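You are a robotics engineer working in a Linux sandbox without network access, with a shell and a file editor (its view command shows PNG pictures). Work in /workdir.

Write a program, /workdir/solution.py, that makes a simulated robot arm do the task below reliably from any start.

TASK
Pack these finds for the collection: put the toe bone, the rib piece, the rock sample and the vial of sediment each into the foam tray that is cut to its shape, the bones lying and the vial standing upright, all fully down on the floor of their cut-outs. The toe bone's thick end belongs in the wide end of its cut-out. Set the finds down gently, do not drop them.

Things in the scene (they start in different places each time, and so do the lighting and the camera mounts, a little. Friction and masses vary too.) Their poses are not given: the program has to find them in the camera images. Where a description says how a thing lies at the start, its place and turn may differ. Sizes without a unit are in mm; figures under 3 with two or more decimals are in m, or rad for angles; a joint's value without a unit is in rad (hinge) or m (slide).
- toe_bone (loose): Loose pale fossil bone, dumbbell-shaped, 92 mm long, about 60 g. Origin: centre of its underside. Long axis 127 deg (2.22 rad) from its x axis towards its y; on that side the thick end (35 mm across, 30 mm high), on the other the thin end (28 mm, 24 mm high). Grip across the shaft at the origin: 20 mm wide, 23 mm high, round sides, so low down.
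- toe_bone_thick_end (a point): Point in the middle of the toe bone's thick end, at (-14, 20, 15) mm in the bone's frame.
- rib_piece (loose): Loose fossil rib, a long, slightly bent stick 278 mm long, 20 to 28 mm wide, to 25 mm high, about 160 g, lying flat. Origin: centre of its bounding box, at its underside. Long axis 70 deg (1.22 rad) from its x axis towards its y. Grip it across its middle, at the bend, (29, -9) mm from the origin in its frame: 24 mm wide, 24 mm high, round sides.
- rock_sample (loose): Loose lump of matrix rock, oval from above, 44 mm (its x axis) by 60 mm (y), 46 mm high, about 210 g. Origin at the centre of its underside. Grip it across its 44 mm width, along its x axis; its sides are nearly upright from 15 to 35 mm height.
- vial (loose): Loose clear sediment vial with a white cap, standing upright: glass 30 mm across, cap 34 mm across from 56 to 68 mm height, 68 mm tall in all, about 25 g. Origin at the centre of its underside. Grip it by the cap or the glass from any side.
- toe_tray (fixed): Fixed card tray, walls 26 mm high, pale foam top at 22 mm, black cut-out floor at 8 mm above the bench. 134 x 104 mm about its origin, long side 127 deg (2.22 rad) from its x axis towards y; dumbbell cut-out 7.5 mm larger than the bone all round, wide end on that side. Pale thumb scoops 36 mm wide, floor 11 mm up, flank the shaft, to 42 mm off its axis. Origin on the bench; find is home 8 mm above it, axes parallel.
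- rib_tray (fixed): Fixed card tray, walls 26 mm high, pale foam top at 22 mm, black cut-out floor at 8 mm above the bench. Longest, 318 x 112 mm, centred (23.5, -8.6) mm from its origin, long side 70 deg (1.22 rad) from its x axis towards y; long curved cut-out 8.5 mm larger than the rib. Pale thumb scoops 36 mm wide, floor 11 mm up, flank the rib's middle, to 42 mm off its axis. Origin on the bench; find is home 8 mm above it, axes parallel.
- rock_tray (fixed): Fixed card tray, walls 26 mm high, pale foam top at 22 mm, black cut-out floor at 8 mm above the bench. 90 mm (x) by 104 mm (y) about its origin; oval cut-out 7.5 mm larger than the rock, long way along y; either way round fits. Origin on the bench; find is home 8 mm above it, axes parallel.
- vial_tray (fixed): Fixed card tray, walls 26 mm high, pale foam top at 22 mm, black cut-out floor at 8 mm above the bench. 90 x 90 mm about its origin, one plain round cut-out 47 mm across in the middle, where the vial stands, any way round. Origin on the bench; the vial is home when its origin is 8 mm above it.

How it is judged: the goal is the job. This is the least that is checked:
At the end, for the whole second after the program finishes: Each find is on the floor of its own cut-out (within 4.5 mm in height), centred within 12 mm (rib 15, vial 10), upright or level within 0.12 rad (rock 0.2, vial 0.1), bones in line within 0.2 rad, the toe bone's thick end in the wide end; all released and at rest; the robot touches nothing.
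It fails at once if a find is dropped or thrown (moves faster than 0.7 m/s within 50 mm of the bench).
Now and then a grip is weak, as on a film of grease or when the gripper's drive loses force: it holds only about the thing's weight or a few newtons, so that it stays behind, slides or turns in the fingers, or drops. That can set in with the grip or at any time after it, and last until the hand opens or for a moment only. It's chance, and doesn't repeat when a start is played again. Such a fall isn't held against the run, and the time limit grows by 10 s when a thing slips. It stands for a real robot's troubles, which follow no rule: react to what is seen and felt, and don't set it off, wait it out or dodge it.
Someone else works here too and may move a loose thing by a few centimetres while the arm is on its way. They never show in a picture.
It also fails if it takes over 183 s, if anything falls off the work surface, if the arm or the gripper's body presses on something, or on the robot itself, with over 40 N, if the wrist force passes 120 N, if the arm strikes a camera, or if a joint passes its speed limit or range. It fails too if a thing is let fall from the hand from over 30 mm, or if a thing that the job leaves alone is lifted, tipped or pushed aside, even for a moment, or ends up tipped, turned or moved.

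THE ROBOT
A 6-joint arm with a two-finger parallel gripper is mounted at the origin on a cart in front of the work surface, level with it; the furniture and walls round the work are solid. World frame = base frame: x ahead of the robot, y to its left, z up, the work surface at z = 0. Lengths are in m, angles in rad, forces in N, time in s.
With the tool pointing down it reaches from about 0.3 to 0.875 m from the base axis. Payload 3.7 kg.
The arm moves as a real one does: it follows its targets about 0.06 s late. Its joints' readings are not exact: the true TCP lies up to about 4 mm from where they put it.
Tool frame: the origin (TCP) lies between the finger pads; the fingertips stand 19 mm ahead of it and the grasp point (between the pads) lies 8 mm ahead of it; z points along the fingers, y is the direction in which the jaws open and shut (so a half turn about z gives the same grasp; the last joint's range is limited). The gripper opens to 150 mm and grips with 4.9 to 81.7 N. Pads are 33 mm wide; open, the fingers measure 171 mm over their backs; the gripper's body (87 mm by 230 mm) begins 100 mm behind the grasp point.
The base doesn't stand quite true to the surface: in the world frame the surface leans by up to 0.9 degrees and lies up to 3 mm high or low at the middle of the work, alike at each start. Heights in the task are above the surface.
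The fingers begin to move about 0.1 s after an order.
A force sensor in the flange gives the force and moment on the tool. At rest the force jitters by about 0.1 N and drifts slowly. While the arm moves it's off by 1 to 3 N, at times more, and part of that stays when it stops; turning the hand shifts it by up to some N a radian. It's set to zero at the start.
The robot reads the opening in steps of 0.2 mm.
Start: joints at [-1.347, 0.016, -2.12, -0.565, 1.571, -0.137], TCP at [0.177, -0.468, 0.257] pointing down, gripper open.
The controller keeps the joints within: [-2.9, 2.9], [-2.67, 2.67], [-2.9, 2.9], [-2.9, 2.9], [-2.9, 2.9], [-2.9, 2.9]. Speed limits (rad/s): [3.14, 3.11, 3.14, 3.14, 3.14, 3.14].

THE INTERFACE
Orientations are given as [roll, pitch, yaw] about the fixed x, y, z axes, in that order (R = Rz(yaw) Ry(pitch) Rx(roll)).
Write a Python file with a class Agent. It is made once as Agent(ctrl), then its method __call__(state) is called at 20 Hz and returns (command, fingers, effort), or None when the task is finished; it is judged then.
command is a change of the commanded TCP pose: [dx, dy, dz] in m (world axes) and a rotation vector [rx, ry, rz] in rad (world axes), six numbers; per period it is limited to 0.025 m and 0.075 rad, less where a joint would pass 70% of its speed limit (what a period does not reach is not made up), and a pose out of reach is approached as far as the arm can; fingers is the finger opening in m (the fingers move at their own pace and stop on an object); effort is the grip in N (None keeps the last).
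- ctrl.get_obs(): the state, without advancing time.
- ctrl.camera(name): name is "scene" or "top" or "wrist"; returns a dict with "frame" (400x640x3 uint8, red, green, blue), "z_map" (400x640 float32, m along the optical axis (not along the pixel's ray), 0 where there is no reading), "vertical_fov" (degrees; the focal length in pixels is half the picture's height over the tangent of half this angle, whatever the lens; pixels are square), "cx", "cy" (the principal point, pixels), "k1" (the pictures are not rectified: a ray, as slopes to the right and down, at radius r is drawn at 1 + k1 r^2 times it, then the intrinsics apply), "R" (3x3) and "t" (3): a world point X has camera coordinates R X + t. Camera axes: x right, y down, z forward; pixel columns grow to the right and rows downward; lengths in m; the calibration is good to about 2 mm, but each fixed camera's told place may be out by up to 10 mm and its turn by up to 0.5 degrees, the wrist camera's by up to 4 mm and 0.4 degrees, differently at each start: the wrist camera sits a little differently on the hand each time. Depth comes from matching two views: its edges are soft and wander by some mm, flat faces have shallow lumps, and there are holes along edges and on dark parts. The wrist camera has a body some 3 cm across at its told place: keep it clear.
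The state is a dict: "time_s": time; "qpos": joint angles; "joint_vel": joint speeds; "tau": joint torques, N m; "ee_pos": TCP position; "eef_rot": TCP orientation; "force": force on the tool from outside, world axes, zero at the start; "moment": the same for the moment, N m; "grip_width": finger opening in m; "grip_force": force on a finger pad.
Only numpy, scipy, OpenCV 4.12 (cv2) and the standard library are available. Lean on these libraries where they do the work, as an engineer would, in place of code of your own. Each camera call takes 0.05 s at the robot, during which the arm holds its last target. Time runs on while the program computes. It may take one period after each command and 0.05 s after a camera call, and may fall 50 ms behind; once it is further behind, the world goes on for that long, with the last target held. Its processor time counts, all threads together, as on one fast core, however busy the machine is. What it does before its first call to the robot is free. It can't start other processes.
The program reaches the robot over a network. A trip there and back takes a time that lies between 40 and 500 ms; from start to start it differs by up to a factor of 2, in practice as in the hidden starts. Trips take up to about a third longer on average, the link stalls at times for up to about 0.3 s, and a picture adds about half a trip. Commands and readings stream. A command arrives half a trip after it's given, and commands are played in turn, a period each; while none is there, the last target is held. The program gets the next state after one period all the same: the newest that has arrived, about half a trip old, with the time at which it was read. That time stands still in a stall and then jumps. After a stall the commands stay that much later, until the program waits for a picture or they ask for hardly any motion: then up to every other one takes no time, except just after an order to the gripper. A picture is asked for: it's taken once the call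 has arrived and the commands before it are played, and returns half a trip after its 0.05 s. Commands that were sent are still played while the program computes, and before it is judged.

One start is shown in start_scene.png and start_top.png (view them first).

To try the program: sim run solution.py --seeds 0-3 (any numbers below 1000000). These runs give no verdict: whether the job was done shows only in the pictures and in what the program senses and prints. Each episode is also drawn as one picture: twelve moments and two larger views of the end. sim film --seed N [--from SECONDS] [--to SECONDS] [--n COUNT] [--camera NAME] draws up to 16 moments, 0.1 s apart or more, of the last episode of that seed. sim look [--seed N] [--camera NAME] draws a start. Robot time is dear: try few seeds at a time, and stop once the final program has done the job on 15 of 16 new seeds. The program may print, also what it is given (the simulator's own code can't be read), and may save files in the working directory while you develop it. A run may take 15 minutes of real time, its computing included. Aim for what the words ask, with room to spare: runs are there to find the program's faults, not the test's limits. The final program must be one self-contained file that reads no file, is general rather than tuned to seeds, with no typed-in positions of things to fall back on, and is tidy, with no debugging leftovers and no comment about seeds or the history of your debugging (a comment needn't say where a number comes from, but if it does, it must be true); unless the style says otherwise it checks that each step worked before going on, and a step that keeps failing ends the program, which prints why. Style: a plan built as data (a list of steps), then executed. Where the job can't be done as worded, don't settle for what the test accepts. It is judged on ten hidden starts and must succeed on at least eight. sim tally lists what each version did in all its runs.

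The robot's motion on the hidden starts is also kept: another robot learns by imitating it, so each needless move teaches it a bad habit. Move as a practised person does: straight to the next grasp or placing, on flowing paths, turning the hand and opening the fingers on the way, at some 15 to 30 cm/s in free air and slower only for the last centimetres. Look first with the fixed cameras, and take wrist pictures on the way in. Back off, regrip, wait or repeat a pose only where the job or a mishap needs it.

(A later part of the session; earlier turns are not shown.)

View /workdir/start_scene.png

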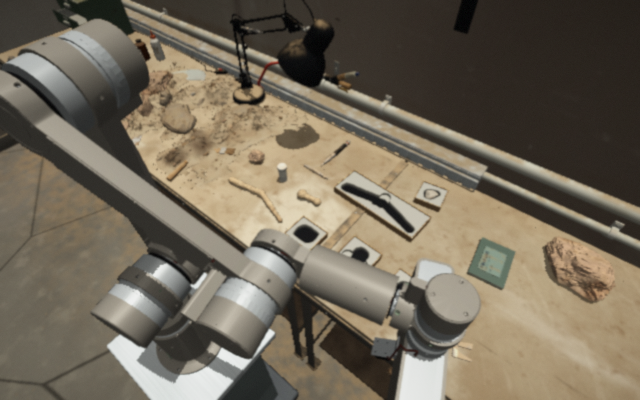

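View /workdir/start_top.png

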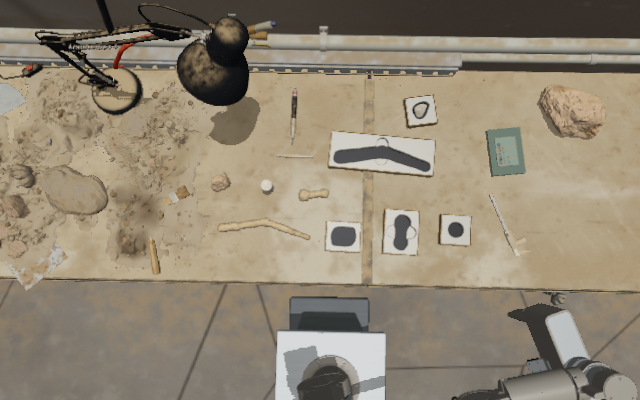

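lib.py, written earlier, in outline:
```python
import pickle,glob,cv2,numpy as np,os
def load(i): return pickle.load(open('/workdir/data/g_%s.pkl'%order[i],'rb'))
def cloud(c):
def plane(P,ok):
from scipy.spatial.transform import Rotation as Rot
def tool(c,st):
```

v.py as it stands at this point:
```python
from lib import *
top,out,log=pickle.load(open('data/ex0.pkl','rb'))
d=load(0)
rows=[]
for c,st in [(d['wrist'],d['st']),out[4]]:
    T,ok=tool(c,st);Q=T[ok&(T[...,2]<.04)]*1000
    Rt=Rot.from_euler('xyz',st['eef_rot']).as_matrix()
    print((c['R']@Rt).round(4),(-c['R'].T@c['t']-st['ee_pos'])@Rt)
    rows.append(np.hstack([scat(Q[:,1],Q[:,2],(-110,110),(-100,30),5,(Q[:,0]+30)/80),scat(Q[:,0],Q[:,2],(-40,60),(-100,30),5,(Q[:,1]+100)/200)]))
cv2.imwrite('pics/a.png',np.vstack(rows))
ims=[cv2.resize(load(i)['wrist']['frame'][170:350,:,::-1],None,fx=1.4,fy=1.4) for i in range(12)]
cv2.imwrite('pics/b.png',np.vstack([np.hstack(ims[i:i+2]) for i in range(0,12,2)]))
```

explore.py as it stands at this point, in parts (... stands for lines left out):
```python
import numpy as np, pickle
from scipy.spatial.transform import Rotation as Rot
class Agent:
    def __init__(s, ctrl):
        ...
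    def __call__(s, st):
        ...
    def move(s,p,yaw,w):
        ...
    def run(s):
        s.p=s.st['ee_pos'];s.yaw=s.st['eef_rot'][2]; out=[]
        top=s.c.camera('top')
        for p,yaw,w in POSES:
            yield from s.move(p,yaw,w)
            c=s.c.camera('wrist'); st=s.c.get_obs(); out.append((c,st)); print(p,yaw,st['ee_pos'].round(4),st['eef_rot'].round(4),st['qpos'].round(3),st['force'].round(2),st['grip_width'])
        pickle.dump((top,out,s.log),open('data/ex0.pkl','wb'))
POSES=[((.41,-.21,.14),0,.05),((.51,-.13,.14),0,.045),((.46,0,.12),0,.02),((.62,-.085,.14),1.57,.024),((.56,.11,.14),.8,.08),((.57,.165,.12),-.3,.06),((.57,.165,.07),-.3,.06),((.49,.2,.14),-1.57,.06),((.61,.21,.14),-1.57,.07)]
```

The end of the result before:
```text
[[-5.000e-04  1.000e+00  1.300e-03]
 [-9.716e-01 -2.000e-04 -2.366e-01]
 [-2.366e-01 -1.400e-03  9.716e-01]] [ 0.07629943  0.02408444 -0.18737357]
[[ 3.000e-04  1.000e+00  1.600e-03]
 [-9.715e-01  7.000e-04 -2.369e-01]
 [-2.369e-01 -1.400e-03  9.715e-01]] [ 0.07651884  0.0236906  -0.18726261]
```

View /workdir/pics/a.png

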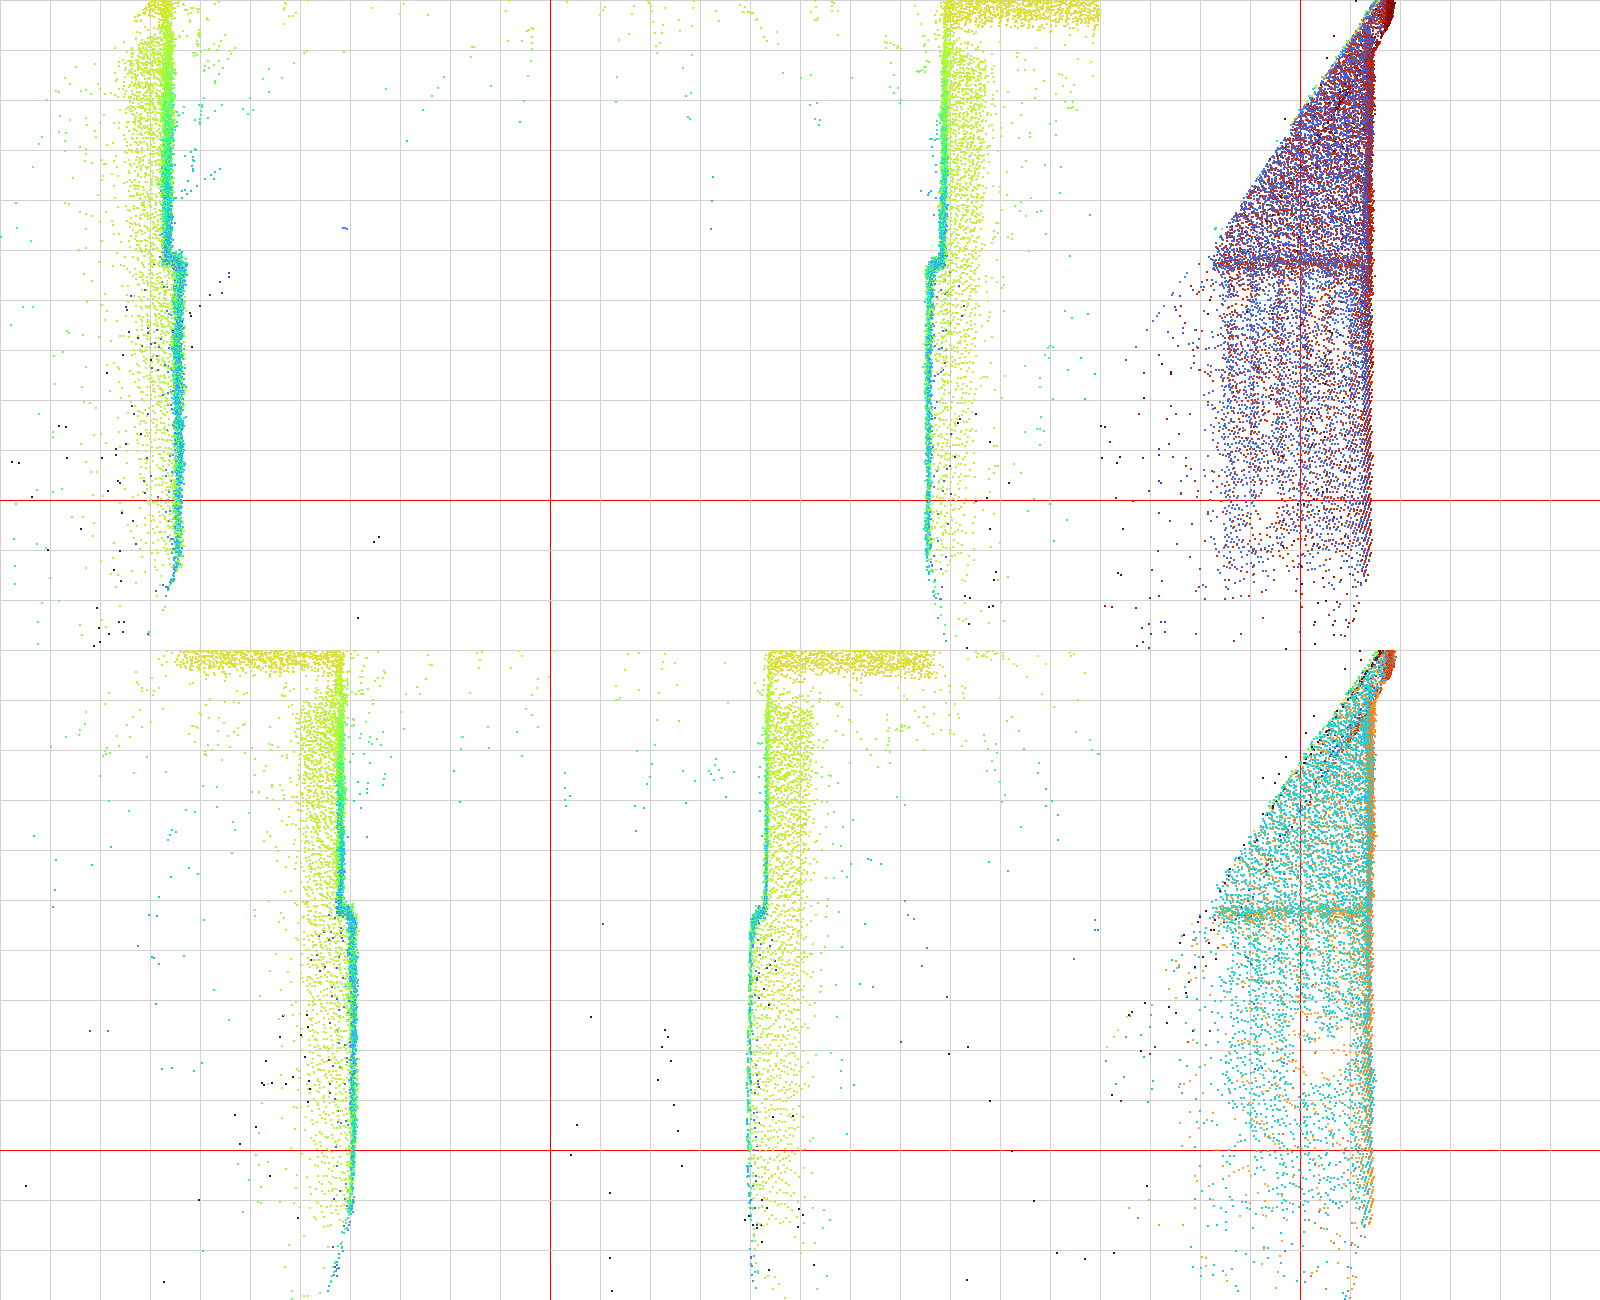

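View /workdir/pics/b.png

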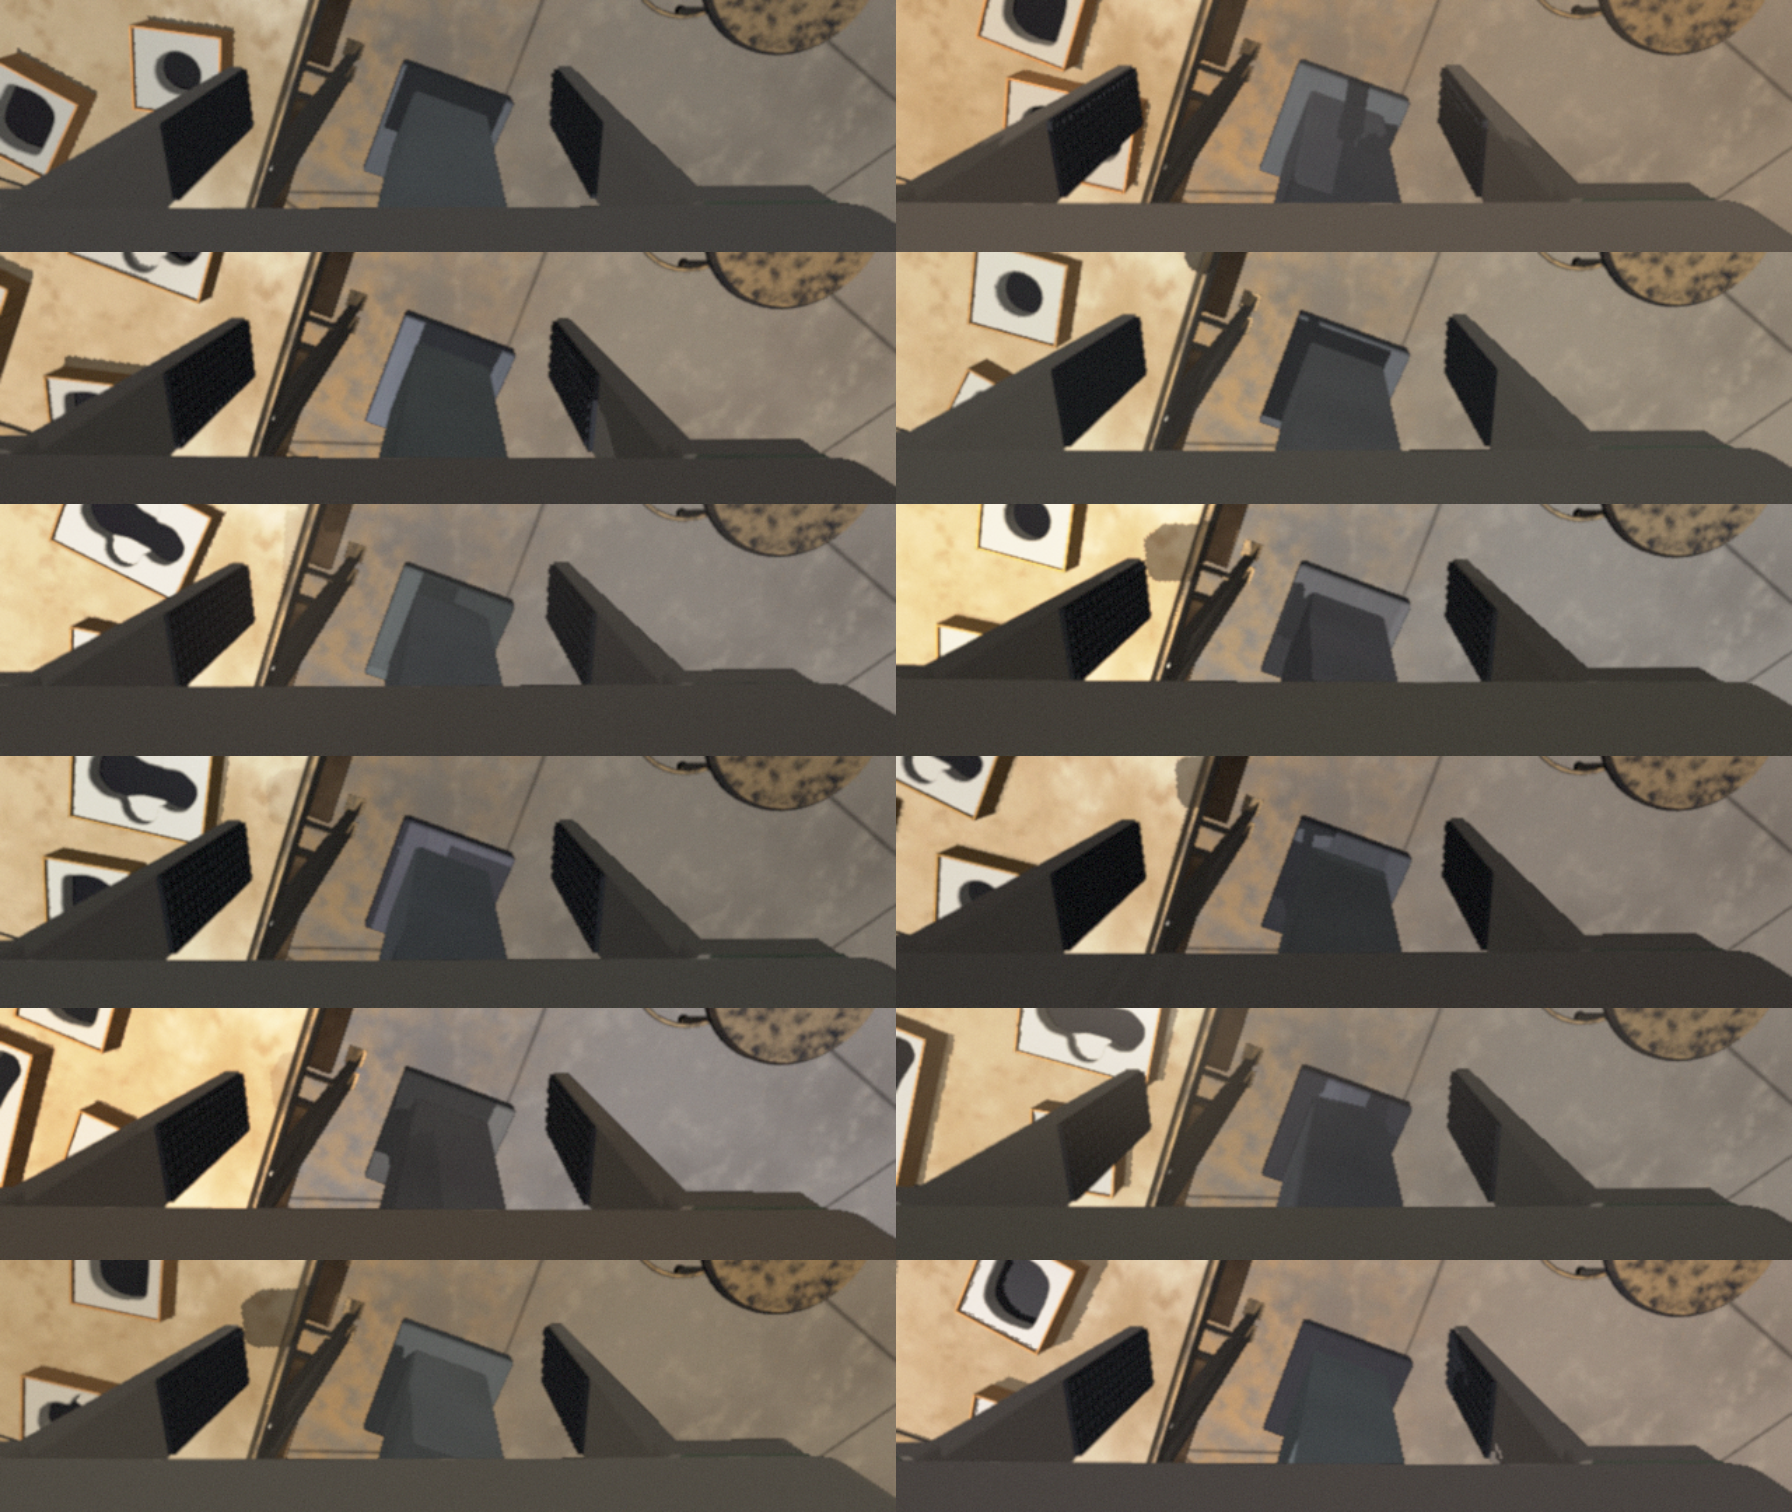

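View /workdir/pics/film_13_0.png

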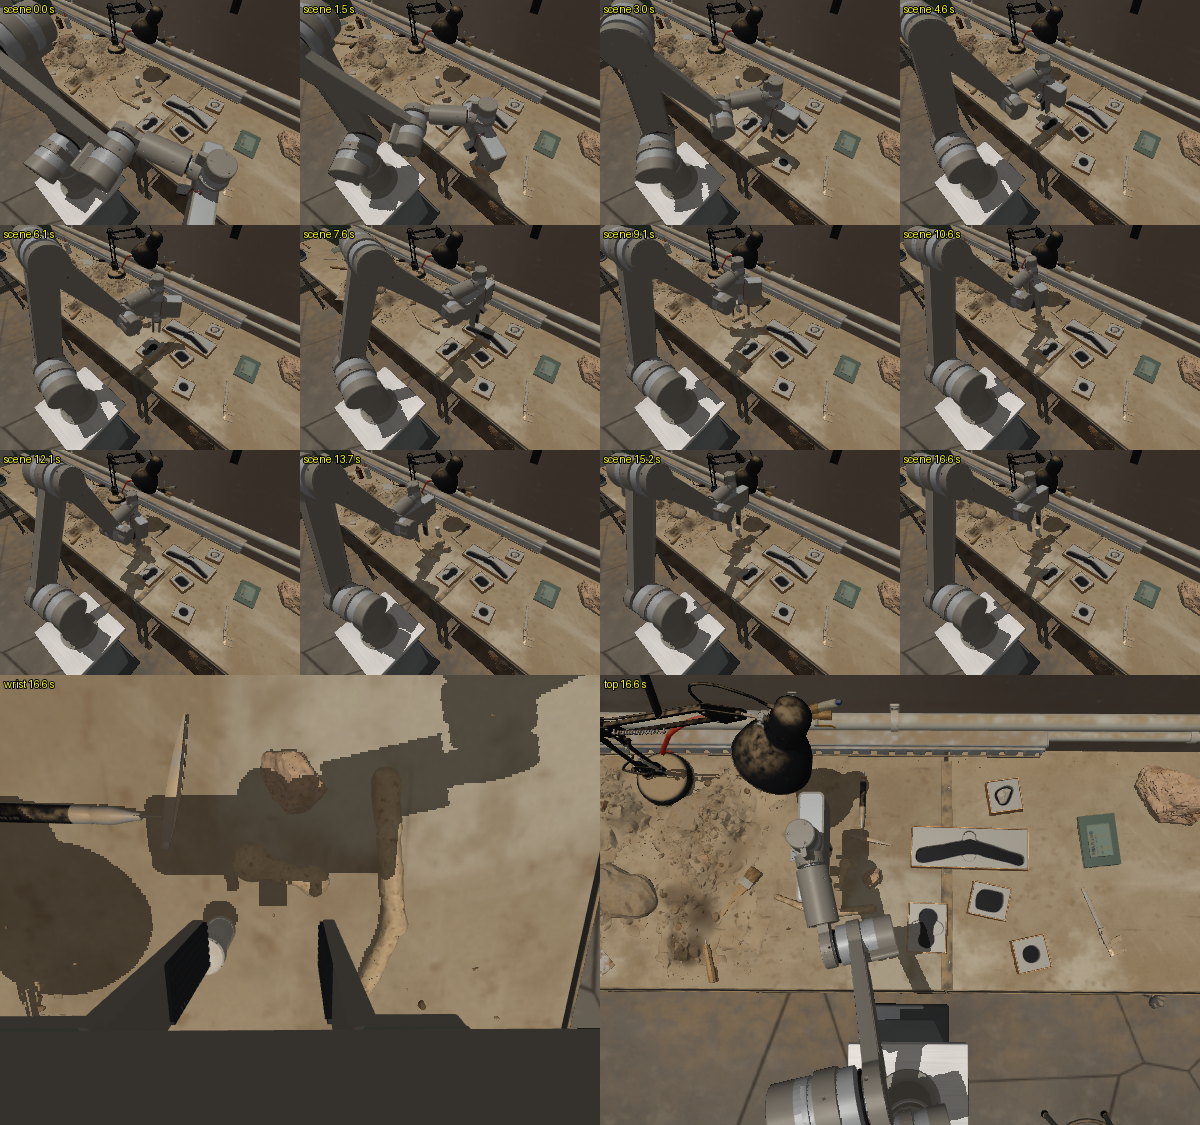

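```bash
cd /workdir; cat > v.py <<'E'
from lib import *
np.set_printoptions(suppress=True,linewidth=200,precision=2)
top,out,log=pickle.load(open('data/ex0.pkl','rb'))
def fit(Q,k):
    o=[i for i in range(3) if i!=k];A=np.c_[Q[:,o],np.ones(len(Q))];w=np.ones(len(Q),bool)
    for t in(2,1,1):
        p=np.linalg.lstsq(A[w],Q[w,k],rcond=None)[0];w=abs(A@p-Q[:,k])<t
    return p
R=[]
for c,st in [(load(i)['wrist'],load(i)['st']) for i in range(12)]+out:
    T,ok=tool(c,st);Q=T[ok&(T[...,2]<.04)]*1000;w=st['grip_width']*500
    r=[];
    for s in(-1,1):
        m=(abs(Q[:,1]*s-w)<6)&(abs(Q[:,0])<8)&(Q[:,2]>-35)&(Q[:,2]<5); r.append(np.median(Q[m,1])-s*w)
    dy=np.nanmean(r)
    for z0,z1 in((-80,-50),(-45,0)):
      for s in(-1,1):
        m=(abs((Q[:,1]-dy)*s-w-6)<2)&(Q[:,0]>8)&(Q[:,2]>z0)&(Q[:,2]<z1); r.append(np.median(Q[m,0]))
    B=T[345:398,40:600][ok[345:398,40:600]]*1000
    b=B.mean(0);n=np.linalg.svd(B-b,full_matrices=False)[2][2]
    m=(abs(abs(Q[:,1]-dy)-w-1.5)<.7)&(abs(Q[:,0])<8)&(abs(Q[:,2]+48)<8)
    R.append(np.r_[r,np.median(Q[m,2]),b,n*np.sign(n[0])*1000]);print(R[-1])
print(np.mean(R[:12],0),np.std(R[:12],0))
d=load(0);T,ok=tool(d['wrist'],d['st']);Q=T[ok&(T[...,2]<.04)]*1000
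cv2.imwrite('pics/a.png',np.hstack([scat(Q[:,1],Q[:,2],(-130,130),(-190,30),4,(Q[:,0]+30)/80),scat(Q[:,0],Q[:,2],(-40,80),(-190,30),4,(Q[:,1]+100)/200)]))
for s in log[::6]: print(round(s['time_s'],2),s['ee_pos']*1000,s['force'],s['moment'])
E
python3 v.py 2>/dev/null
```

View /workdir/pics/a.png

```text
[   0.49    0.58   13.48   13.83   13.5    13.94  -48.61   24.16   24.06 -131.2   999.83   -1.3    18.49]
[  -3.74   -3.2    13.92   14.42   13.8    14.38  -47.24   24.64   24.07 -131.72  999.82   -1.25   19.16]
[  -0.04    0.42   13.3    12.88   13.29   12.95  -46.42   23.31   24.19 -130.3   999.84    3.6    17.53]
[  -0.54   -0.51   16.04   16.07   16.07   16.09  -49.14   26.58   24.1  -133.82  999.82    0.51   19.  ]
[  -0.13   -0.66   16.57   17.25   16.6    17.38  -47.16   27.42   24.02 -134.72  999.84   -2.99   17.37]
[   0.09    0.62   18.97   18.55   19.12   18.51  -45.53   28.98   24.18 -136.4   999.77    3.71   21.3 ]
[   0.05    0.89   15.18   15.43   15.21   15.48  -48.13   25.95   24.08 -133.12  999.84   -0.8    17.94]
[  -1.66   -1.49   15.38   16.08   15.2    16.05  -47.91   26.41   23.99 -133.62  999.73   -3.55   22.89]
[  -1.67   -1.95   15.53   14.97   15.39   14.78  -48.03   25.44   24.18 -132.59  999.83    3.74   17.96]
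[   1.05    1.03   15.89   15.89   16.02   15.99  -47.69   25.91   24.14 -133.09  999.92    0.39   12.99]
[  -2.97   -3.08   13.67   14.1    13.57   14.01  -47.58   24.17   24.06 -131.23  999.87   -0.94   15.86]
[   0.46    0.98   12.62   12.62   12.7    12.75  -44.42   23.07   24.1  -130.03  999.84    1.22   17.76]
[   0.58    0.83   13.64   13.77   13.88   13.94  -47.74   24.2    23.85 -131.14  999.81   -1.73   19.22]
[   0.63    0.95   13.98   14.23   14.04   14.3   -47.68   24.53   23.6  -131.12  999.81   -2.62   19.31]
[   0.28   -0.29   13.28   13.15   13.3    13.36  -48.14   23.76   23.41 -130.79  999.77   -2.49   21.35]
[   1.06    0.24   13.66   13.61   13.56   13.66  -48.79   24.16   24.12 -131.27  999.83   -1.28   18.49]
[   0.61   -0.35   13.84   14.08   13.78   13.87  -48.77   24.36   23.69 -131.1   999.81   -2.1    19.15]
[   0.96    0.7    13.99   14.02   13.8    13.93  -48.76   24.31   24.33 -131.56  999.83   -0.57   18.5 ]
[   0.78    0.67   13.61   13.8    13.43   13.62  -47.76   24.09   24.12 -130.44  999.82   -1.29   18.94]
[   0.58    0.23   13.6    13.83   13.59   13.71  -48.51   24.13   23.92 -131.35  999.81   -1.25   19.58]
[   0.9     0.08   13.68   13.8    13.76   13.69  -47.72   24.12   23.93 -130.39  999.83   -1.02   18.24]
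[  -0.72   -0.53   15.04   15.17   15.04   15.19  -47.32   25.5    24.1  -132.65  999.83    0.19   18.19] [1.42 1.5  1.69 1.66 1.73 1.65 1.26 1.66 0.06 1.79 0.04 2.39 2.37]
0.0 [ 176.41 -467.29  256.77] [0. 0. 0.] [-0. -0.  0.]
0.54 [ 176.68 -467.06  256.61] [-0.72 -0.46 -0.35] [-0.04  0.06 -0.02]
0.82 [ 195.55 -446.53  247.5 ] [-2.68 -0.91  0.42] [-0.04  0.08 -0.01]
1.13 [ 239.4  -398.18  226.  ] [-2.98  0.62 -0.36] [-0.02  0.14  0.02]
1.45 [ 301.84 -329.19  195.94] [-6.39 -2.48 -0.21] [-0.03  0.22  0.03]
1.75 [ 358.53 -266.08  167.08] [-8.08 -0.97 -1.06] [-0.    0.26  0.08]
2.03 [ 395.92 -224.4   147.9 ] [-8.18 -3.05  0.03] [-0.08  0.27  0.07]
2.72 [ 410.13 -210.5   140.87] [-9.98 -3.91 -0.34] [-0.11  0.34  0.09]
3.02 [ 422.39 -201.68  141.45] [-11.51  -6.71   1.16] [-0.25  0.48  0.07]
3.3 [ 489.21 -148.44  141.59] [-9.09 -4.42 -0.79] [-0.07  0.26  0.08]
3.97 [ 509.86 -130.95  140.61] [-9.75 -4.29 -0.48] [-0.13  0.3   0.08]
4.26 [495.57 -95.07 134.84] [-8.55 -6.84  0.84] [-0.27  0.27  0.07]
4.56 [467.01 -21.53 123.5 ] [-8.58 -3.25 -0.8 ] [-0.13  0.29  0.07]
5.18 [460.16  -0.78 121.06] [-9.94 -4.05 -0.76] [-0.12  0.34  0.09]
5.44 [464.92  -2.98 121.78] [-10.77  -4.52   0.21] [-0.13  0.35  0.1 ]
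5.78 [488.98 -15.77 124.72] [-10.81  -7.57   0.54] [-0.19  0.39  0.1 ]
6.08 [523.42 -34.11 129.06] [-11.48  -8.29  -0.75] [-0.29  0.38  0.13]
6.38 [561.61 -54.43 133.89] [-10.   -13.65   0.02] [-0.44  0.29  0.16]
6.67 [592.11 -70.7  137.64] [ -7.63 -15.22  -0.36] [-0.49  0.3   0.17]
6.98 [615.56 -83.21 140.45] [ -7.23 -16.26   0.03] [-0.54  0.24  0.17]
7.58 [620.33 -85.81 140.71] [ -6.47 -16.47  -0.18] [-0.53  0.24  0.17]
7.83 [617.4  -79.38 139.59] [ -6.24 -17.57   0.09] [-0.66  0.19  0.19]
8.18 [591.84   3.06 139.61] [ -9.22 -14.12   0.09] [-0.51  0.29  0.18]
8.49 [565.87  87.66 139.78] [-11.13 -10.96   0.69] [-0.28  0.39  0.13]
9.14 [559.85 109.28 140.38] [-10.88 -11.24   0.06] [-0.38  0.37  0.16]
9.44 [560.84 110.82 140.93] [-11.45 -10.85   0.87] [-0.36  0.37  0.16]
9.75 [563.3  123.9  136.29] [-11.34  -9.66   0.02] [-0.3   0.37  0.12]
10.04 [566.6  142.24 129.56] [-10.3   -4.44  -0.36] [-0.15  0.33  0.08]
10.35 [569.52 158.41 123.61] [-8.78 -3.9  -0.58] [-0.09  0.29  0.05]
10.96 [570.15 164.27 120.88] [-7.84 -2.34  0.  ] [-0.07  0.26  0.06]
11.31 [572.16 164.86 109.92] [-7.4  -2.61  1.11] [-0.03  0.18  0.05]
11.57 [569.67 164.43  74.55] [-8.33 -1.79 -1.07] [-0.07  0.26  0.06]
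12.27 [570.13 164.6   71.11] [-8.28 -2.11 -0.95] [-0.06  0.29  0.05]
12.56 [564.14 167.76  77.74] [-6.48 -0.47 -0.82] [-0.04  0.2   0.05]
12.88 [543.18 176.88  95.89] [-4.84  0.33 -0.23] [0.02 0.14 0.02]
13.18 [519.23 187.48 117.13] [-0.68  0.58  0.09] [0.02 0.02 0.  ]
13.48 [499.57 196.2  134.66] [ 0.99  0.16 -0.29] [ 0.   -0.04 -0.02]
14.12 [490.39 199.72 141.41] [ 3.07 -0.73 -0.21] [-0.01 -0.11 -0.  ]
14.44 [498.55 200.58 140.05] [ 0.77 -0.81 -1.72] [-0.05  0.09  0.02]
14.74 [584.06 207.83 140.48] [ 3.26 -1.6  -0.4 ] [-0.03 -0.18  0.  ]
```

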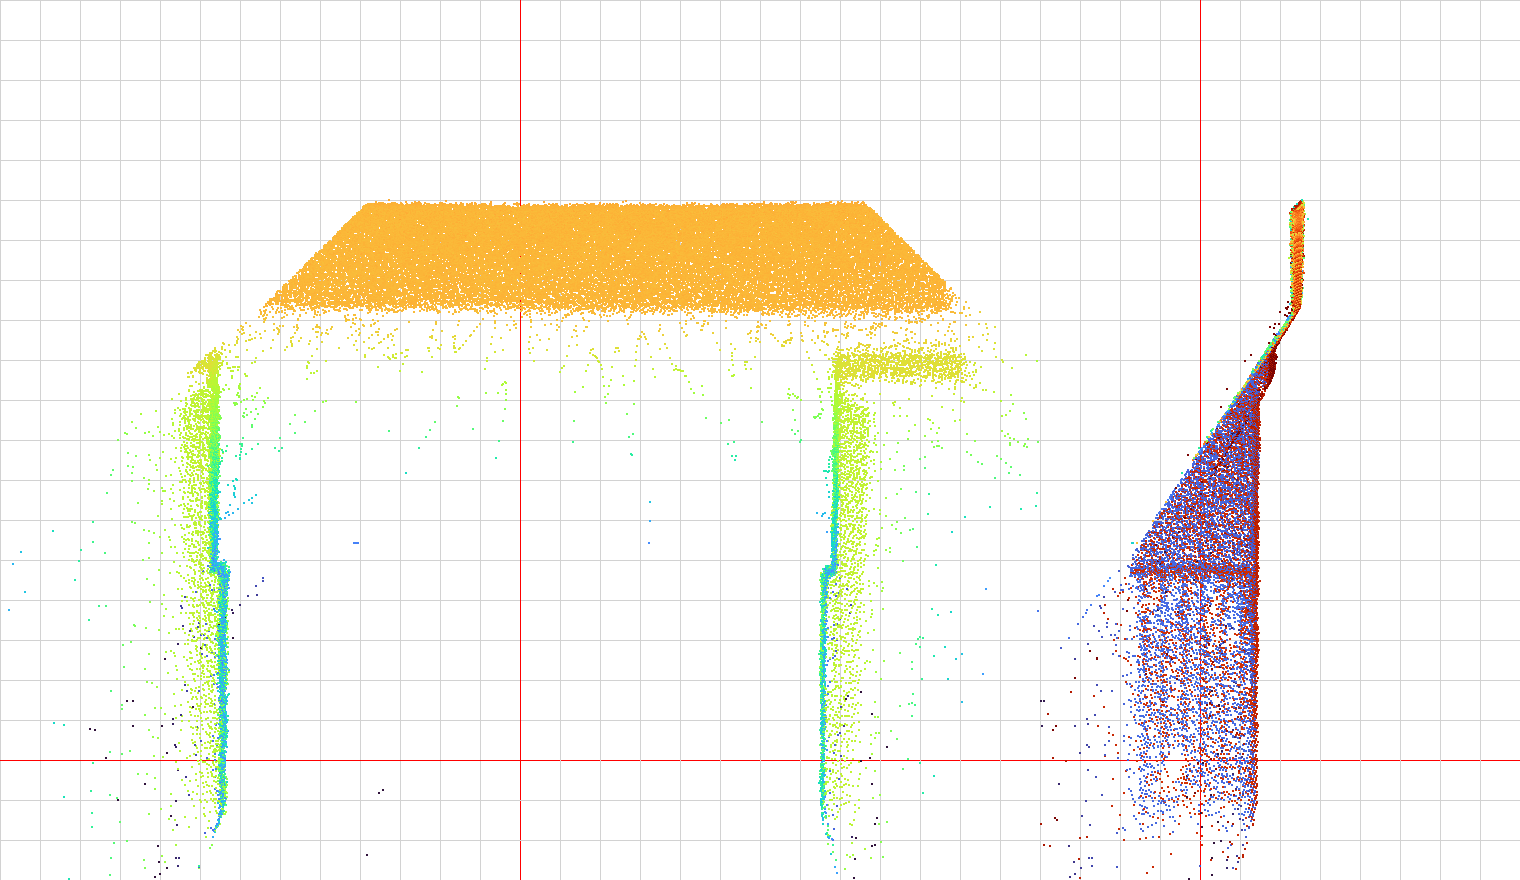

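```bash
cd /workdir; cat >> lib.py <<'E'
def wcloud(c,st,off=(13.7-15.2,.55,-48.3+47.3)):
    P,ok=cloud(c); o=Rot.from_euler('xyz',st['eef_rot']).apply(np.array(off)/1000); P=P-o
    p,s=plane(P,ok); P[...,2]-=P[...,:2]@p[:2]+p[2]
    return P,ok,p,o
def ortho(c,p,o,ctr,ang,sz,h,s=4):
    u,v=np.meshgrid((np.arange(sz[0]*s)/s-sz[0]/2)/1000,-(np.arange(sz[1]*s)/s-sz[1]/2)/1000)
    X=np.stack([ctr[0]+u*np.cos(ang)-v*np.sin(ang),ctr[1]+u*np.sin(ang)+v*np.cos(ang),0*u],-1);X[...,2]=h+X[...,:2]@p[:2]+p[2]
    C=(X+o)@c['R'].T+c['t'];x=C[...,:2]/C[...,2:];x=x*(1+c['k1']*(x**2).sum(-1,keepdims=True));f=200/np.tan(np.radians(c['vertical_fov'])/2)
    im=cv2.remap(c['frame'][...,::-1],(x[...,0]*f+c['cx']).astype('f'),(x[...,1]*f+c['cy']).astype('f'),cv2.INTER_CUBIC)
    im[sz[1]*s//2%(10*s)::10*s,::4]=(0,0,255);im[::4,sz[0]*s//2%(10*s)::10*s]=(0,0,255)
    return im
E
cat > v.py <<'E'
from lib import *
top,out,log=pickle.load(open('data/ex0.pkl','rb'))
W=[wcloud(*o) for o in out]
a=[ortho(out[i][0],W[i][2],W[i][3],(.464,-.051),0,(160,120),.022,6) for i in (0,3)]
d=load(0);L=[]
for n in('top','scene'):
    P,ok=cloud(d[n]);L.append(P[ok&(P[...,2]>.08)&(P[...,0]>.5)]*1000)
col=np.r_[np.zeros(len(L[0]))+.1,np.ones(len(L[1]))*.9];L=np.vstack(L)
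b=np.hstack([scat(L[:,0]-800,L[:,1]-300,(-160,160),(-200,200),2,col),scat(L[:,0]-800,300-L[:,2],(-160,160),(-200,200),2,col),scat(L[:,1]-300,300-L[:,2],(-160,160),(-200,200),2,(L[:,0]-700)/300)])
cv2.imwrite('pics/a.png',np.vstack([np.hstack(a),b]))
ims=[]
for i in(2,4,5,6,7,8):
    P,ok=W[i][:2];Q=P[ok&(P[...,2]>.004)&(P[...,2]<.075)]*1000;Q=Q[np.argsort(Q[:,2])]
    ims.append(scat(Q[:,1]-220,Q[:,0]-590,(-160,160),(-120,120),2,Q[:,2]/70))
cv2.imwrite('pics/b.png',np.vstack([np.hstack(ims[:3]),np.hstack(ims[3:])]))
E
python3 v.py
```

View /workdir/pics/a.png

View /workdir/pics/b.png

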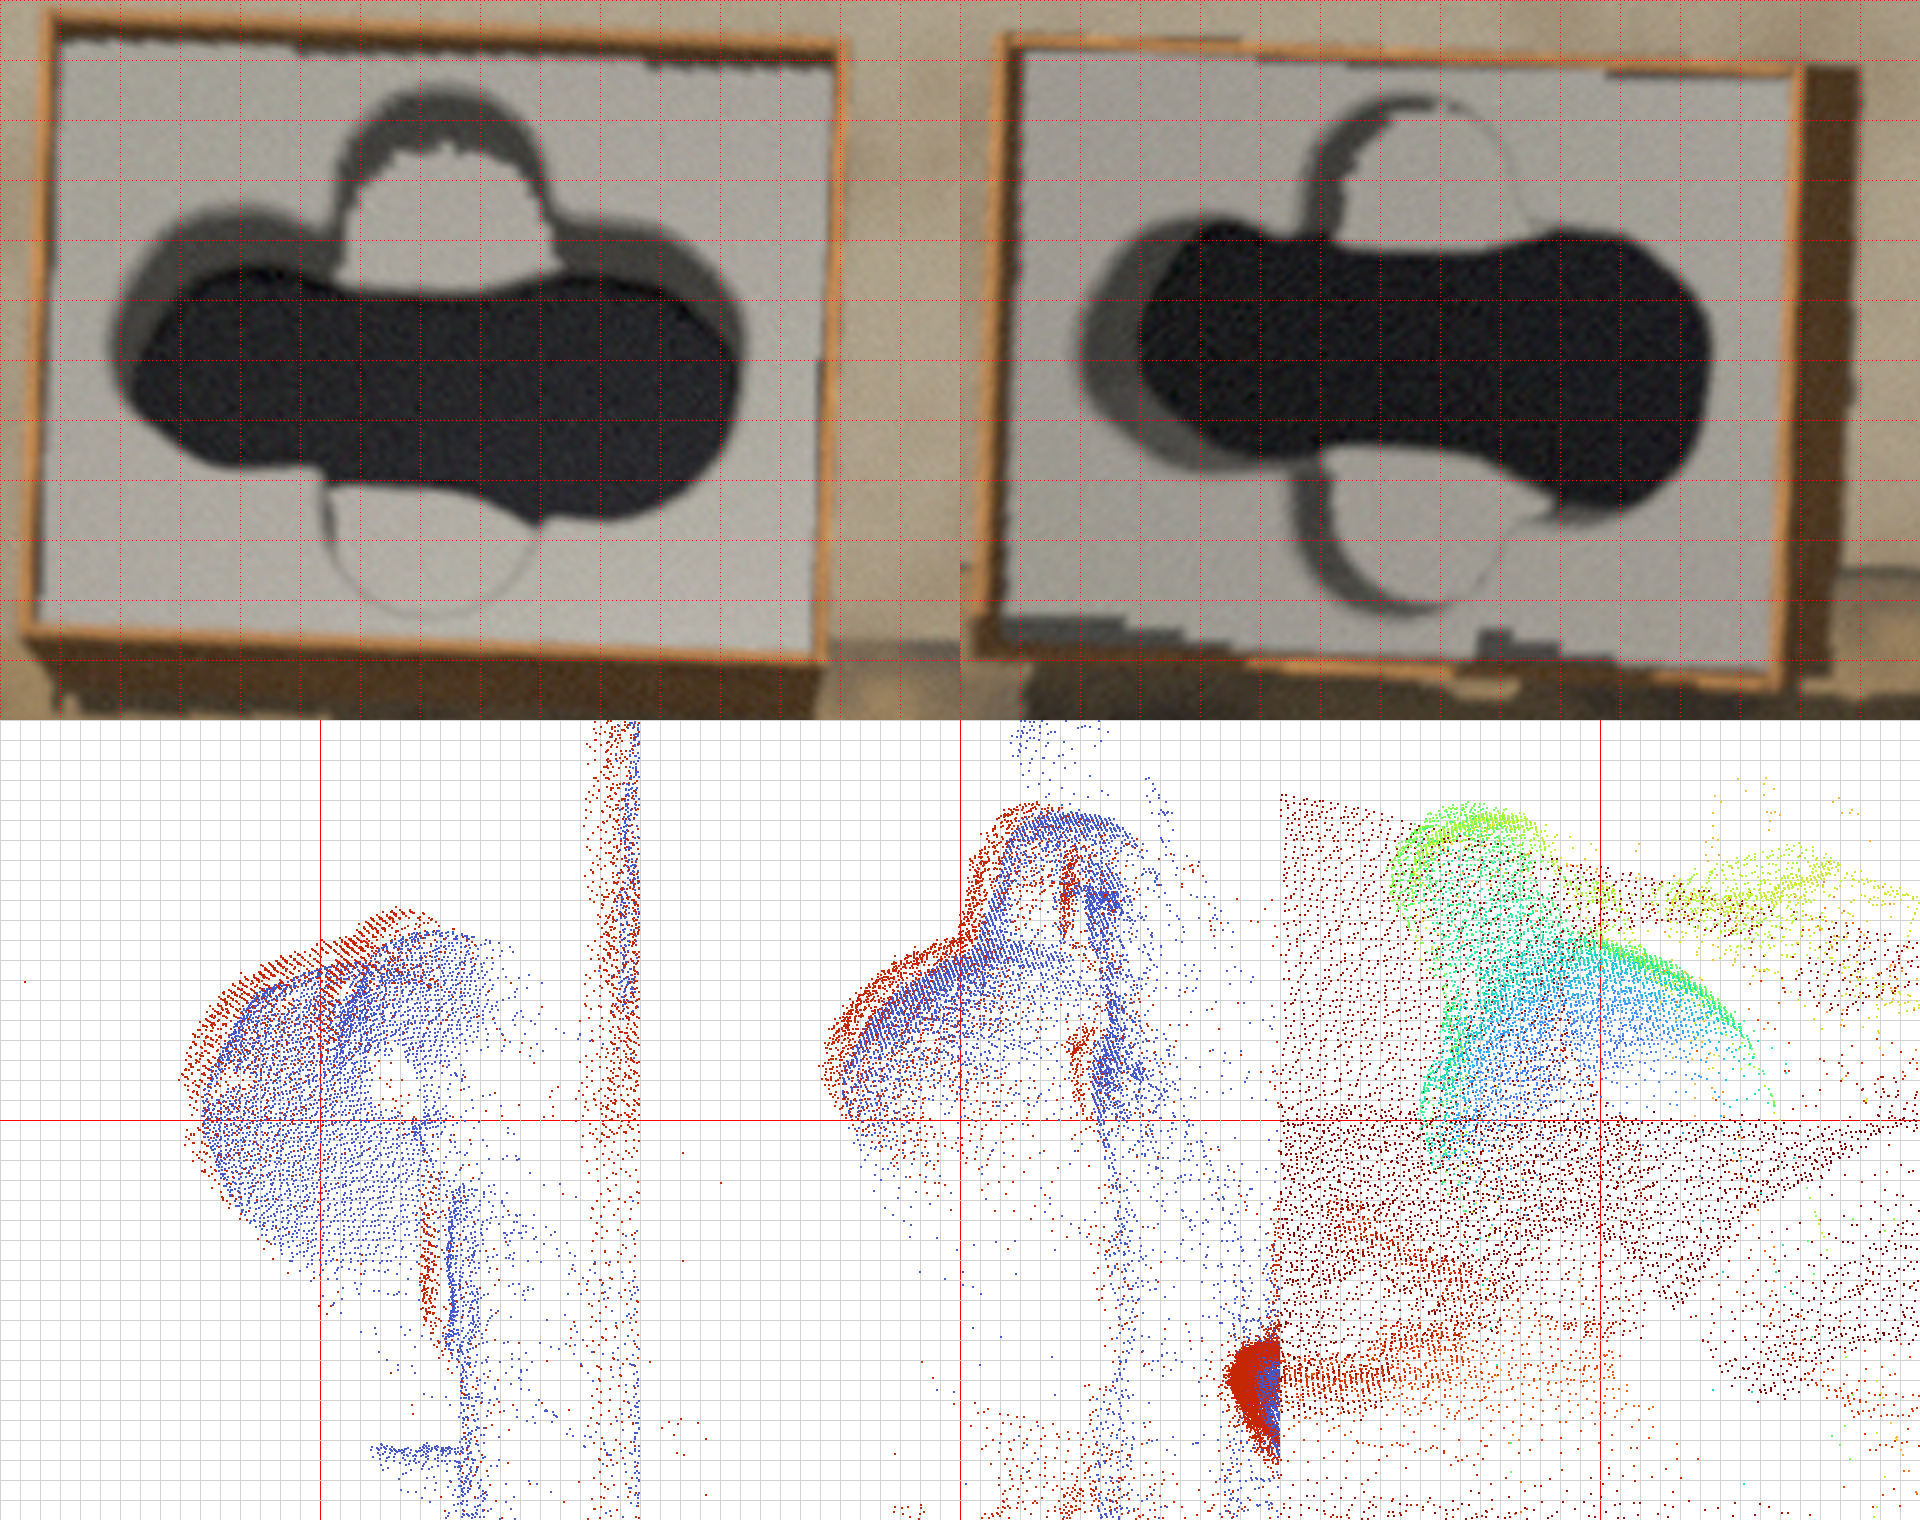

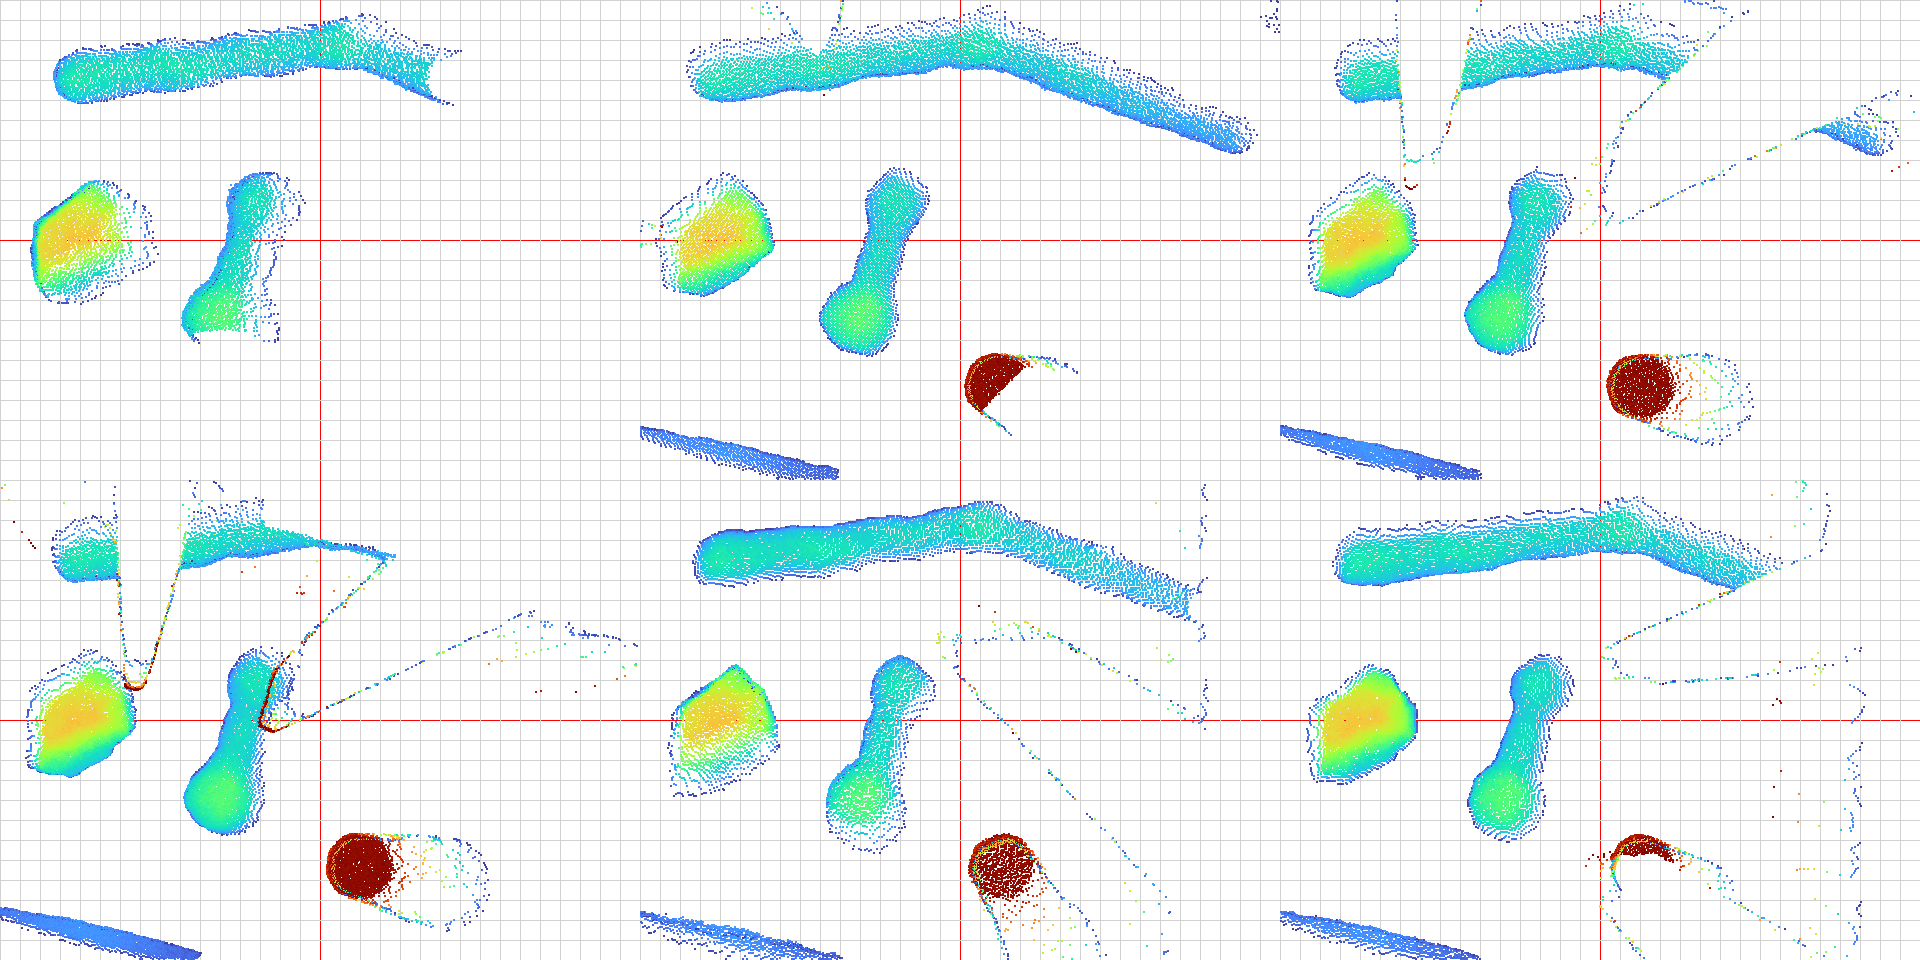

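```bash
cd /workdir; python3 - <<'E'
s=open('explore.py').read()
s=s[:s.index('POSES=[')].replace("        pickle.dump((top,out,s.log),open('data/ex0.pkl','wb'))\n","""        yield from s.move((.42,.1,.032),0,.04)
        f0=s.st['force'][2];z=.032
        for i in range(60):
            z-=.0003
            yield np.r_[0,0,-.0003,0,0,0],.04,20
            if s.st['force'][2]-f0>4: break
        for i in range(10): yield np.zeros(6),.04,20
        print('cmd z',z)
        for q in s.log[-25:]: print(round(q['time_s'],2),q['ee_pos'].round(4),q['force'].round(1))
        pickle.dump((top,out,s.log),open('data/ex1.pkl','wb'))
""")
s+="POSES=[((.44,-.05,.09),0,.08),((.464,-.07,.09),1.57,.08),((.485,-.06,.09),2.6,.08),((.56,.17,.10),1.57,.08),((.47,.27,.09),.8,.08),((.37,.2,.08),0,.08),((.65,.09,.08),-.3,.08),((.686,-.13,.13),-1.57,.08),((.464,-.03,.09),-1.57,.08),((.42,.1,.08),0,.04)]"
open('explore2.py','w').write(s)
E
sim run explore2.py --seeds 0; python3 -c "
import pickle
t,o,l=pickle.load(open('data/ex1.pkl','rb'))
print([(round(s['time_s'],2),round(s['grip_width'],4)) for s in l[:40]])"
```

```text
seed 0: ran (26.02 s)
  peaks (forces smoothed over 0.04 s; joint_speed as a share of its limit): {'wrist_N': 54.91, 'joint_speed': 0.59}
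  printed:
    (0.44, -0.05, 0.09) 0 [ 0.44   -0.0503  0.0908] [-3.1415e+00 -0.0000e+00  2.0000e-04] [-0.269  0.351 -2.537 -1.317  1.571 -0.269] [-9.58 -4.47 -0.3 ] 0.08007299999999999
    (0.464, -0.07, 0.09) 1.57 [ 0.4643 -0.0705  0.0909] [3.1411e+00 1.0000e-04 1.5701e+00] [-0.297  0.381 -2.458 -1.269  1.571 -1.867] [ -6.74 -16.4   -0.17] 0.08007299999999999
    (0.485, -0.06, 0.09) 2.6 [ 0.4851 -0.0607  0.0907] [-3.1416 -0.      2.5996] [-0.264  0.404 -2.4   -1.233  1.571 -2.864] [  2.41 -17.16  -0.37] 0.08007299999999999
    (0.56, 0.17, 0.1) 1.57 [0.5601 0.1696 0.1005] [-3.1414e+00  3.0000e-04  1.5704e+00] [ 0.177  0.504 -2.098 -1.03   1.571 -1.393] [ -6.58 -16.91  -0.13] 0.08007299999999999
    (0.47, 0.27, 0.09) 0.8 [0.4696 0.2693 0.0903] [-3.141e+00  1.300e-03  8.000e-01] [ 0.394  0.47  -2.24  -1.138  1.571 -0.406] [-10.45 -11.63   0.  ] 0.08007299999999999
    (0.37, 0.2, 0.08) 0 [0.3704 0.1994 0.081 ] [-3.1413e+00 -7.0000e-04 -4.0000e-04] [ 0.331  0.374 -2.613 -1.416  1.571  0.331] [-9.83 -3.53 -0.02] 0.08007299999999999
    (0.65, 0.09, 0.08) -0.3 [0.6499 0.0889 0.08  ] [ 3.1411e+00  1.1000e-03 -3.0080e-01] [ 0.032  0.651 -1.877 -0.956  1.571  0.333] [-8.08 -2.05 -0.07] 0.08007299999999999
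    (0.686, -0.13, 0.13) -1.57 [ 0.6859 -0.1306  0.1308] [ 3.1414 -0.     -1.5703] [-0.286  0.626 -1.696 -0.751  1.571  1.284] [ 2.77 -0.83 -0.25] 0.08007299999999999
    (0.464, -0.03, 0.09) -1.57 [ 0.4644 -0.0304  0.0908] [-3.1414 -0.     -1.5697] [-0.212  0.376 -2.47  -1.276  1.571  1.357] [ 2.85 -1.37 -0.09] 0.08007299999999999
    (0.42, 0.1, 0.08) 0 [0.4203 0.0995 0.0809] [-3.1416e+00 -5.0000e-04 -2.0000e-04] [ 0.074  0.383 -2.579 -1.392  1.571  0.074] [-9.53 -4.32 -0.1 ] 0.039928
    cmd z 0.016999999999999918
    23.31 [0.4201 0.0995 0.0242] [-9.9 -3.8  0.3]
    23.36 [0.4201 0.0995 0.0239] [-9.6 -4.   0.3]
    23.41 [0.4201 0.0995 0.0236] [-9.9 -4.   0.4]
    23.47 [0.4201 0.0995 0.0232] [-9.8 -4.3  0.3]
    23.49 [0.4201 0.0995 0.0231] [-9.5 -3.5  0.4]
    23.54 [0.4201 0.0995 0.0228] [-9.7 -3.8  0.5]
    23.61 [0.4201 0.0996 0.0224] [-9.6 -4.2  0.1]
    23.67 [0.4201 0.0995 0.022 ] [-10.2  -4.4   0.1]
    23.72 [0.4201 0.0995 0.0218] [-10.   -4.2   0.5]
    23.77 [0.4201 0.0995 0.0215] [-9.9 -4.2  0.4]
    23.81 [0.4201 0.0995 0.0212] [-9.7 -4.2  0.3]
    23.86 [0.4201 0.0995 0.0209] [-9.7 -4.3  0.1]
    23.92 [0.4201 0.0995 0.0205] [-9.7 -4.4  0.1]
    23.97 [0.4201 0.0995 0.0203] [-10.1  -4.1   1. ]
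    24.01 [0.4202 0.0995 0.0202] [-16.2  -4.1  11.1]
    24.06 [0.4201 0.0995 0.0201] [-17.2  -4.   14.6]
    24.06 [0.4201 0.0995 0.0201] [-17.2  -4.   14.6]
    24.06 [0.4201 0.0995 0.0201] [-17.2  -4.   14.6]
    24.06 [0.4201 0.0995 0.0201] [-17.2  -4.   14.6]
    24.06 [0.4201 0.0995 0.0201] [-17.2  -4.   14.6]
    24.28 [0.4202 0.0995 0.02  ] [-29.6  -3.7  40.5]
    24.37 [0.4202 0.0995 0.0199] [-34.3  -3.6  50. ]
    24.41 [0.4201 0.0995 0.0199] [-34.1  -3.6  50.5]
    24.46 [0.4202 0.0995 0.0199] [-33.4  -4.2  49.1]
    24.49 [0.4201 0.0996 0.0199] [-33.2  -4.   49.2]
seed 0 drawn, picture: /workdir/pics/film_14_0.png
1 run
[(0.0, 0.1499), (0.27, 0.1499), (0.33, 0.1499), (0.38, 0.1499), (0.43, 0.1499), (0.48, 0.1499), (0.54, 0.1499), (0.57, 0.148), (0.65, 0.1378), (0.7, 0.1293), (0.72, 0.1265), (0.78, 0.1163), (0.82, 0.1076), (0.86, 0.1016), (0.95, 0.0859), (0.99, 0.0825), (1.05, 0.0807), (1.1, 0.0803), (1.13, 0.0801), (1.18, 0.0801), (1.22, 0.0801), (1.29, 0.0801), (1.32, 0.0801), (1.37, 0.0801), (1.45, 0.0801), (1.47, 0.0801), (1.52, 0.0801), (1.57, 0.0801), (1.63, 0.0801), (1.7, 0.0801), (1.75, 0.0801), (1.8, 0.0801), (1.82, 0.0801), (1.87, 0.0801), (1.93, 0.0801), (2.0, 0.0801), (2.03, 0.0801), (2.08, 0.0801), (2.15, 0.0801), (2.17, 0.0801)]
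```

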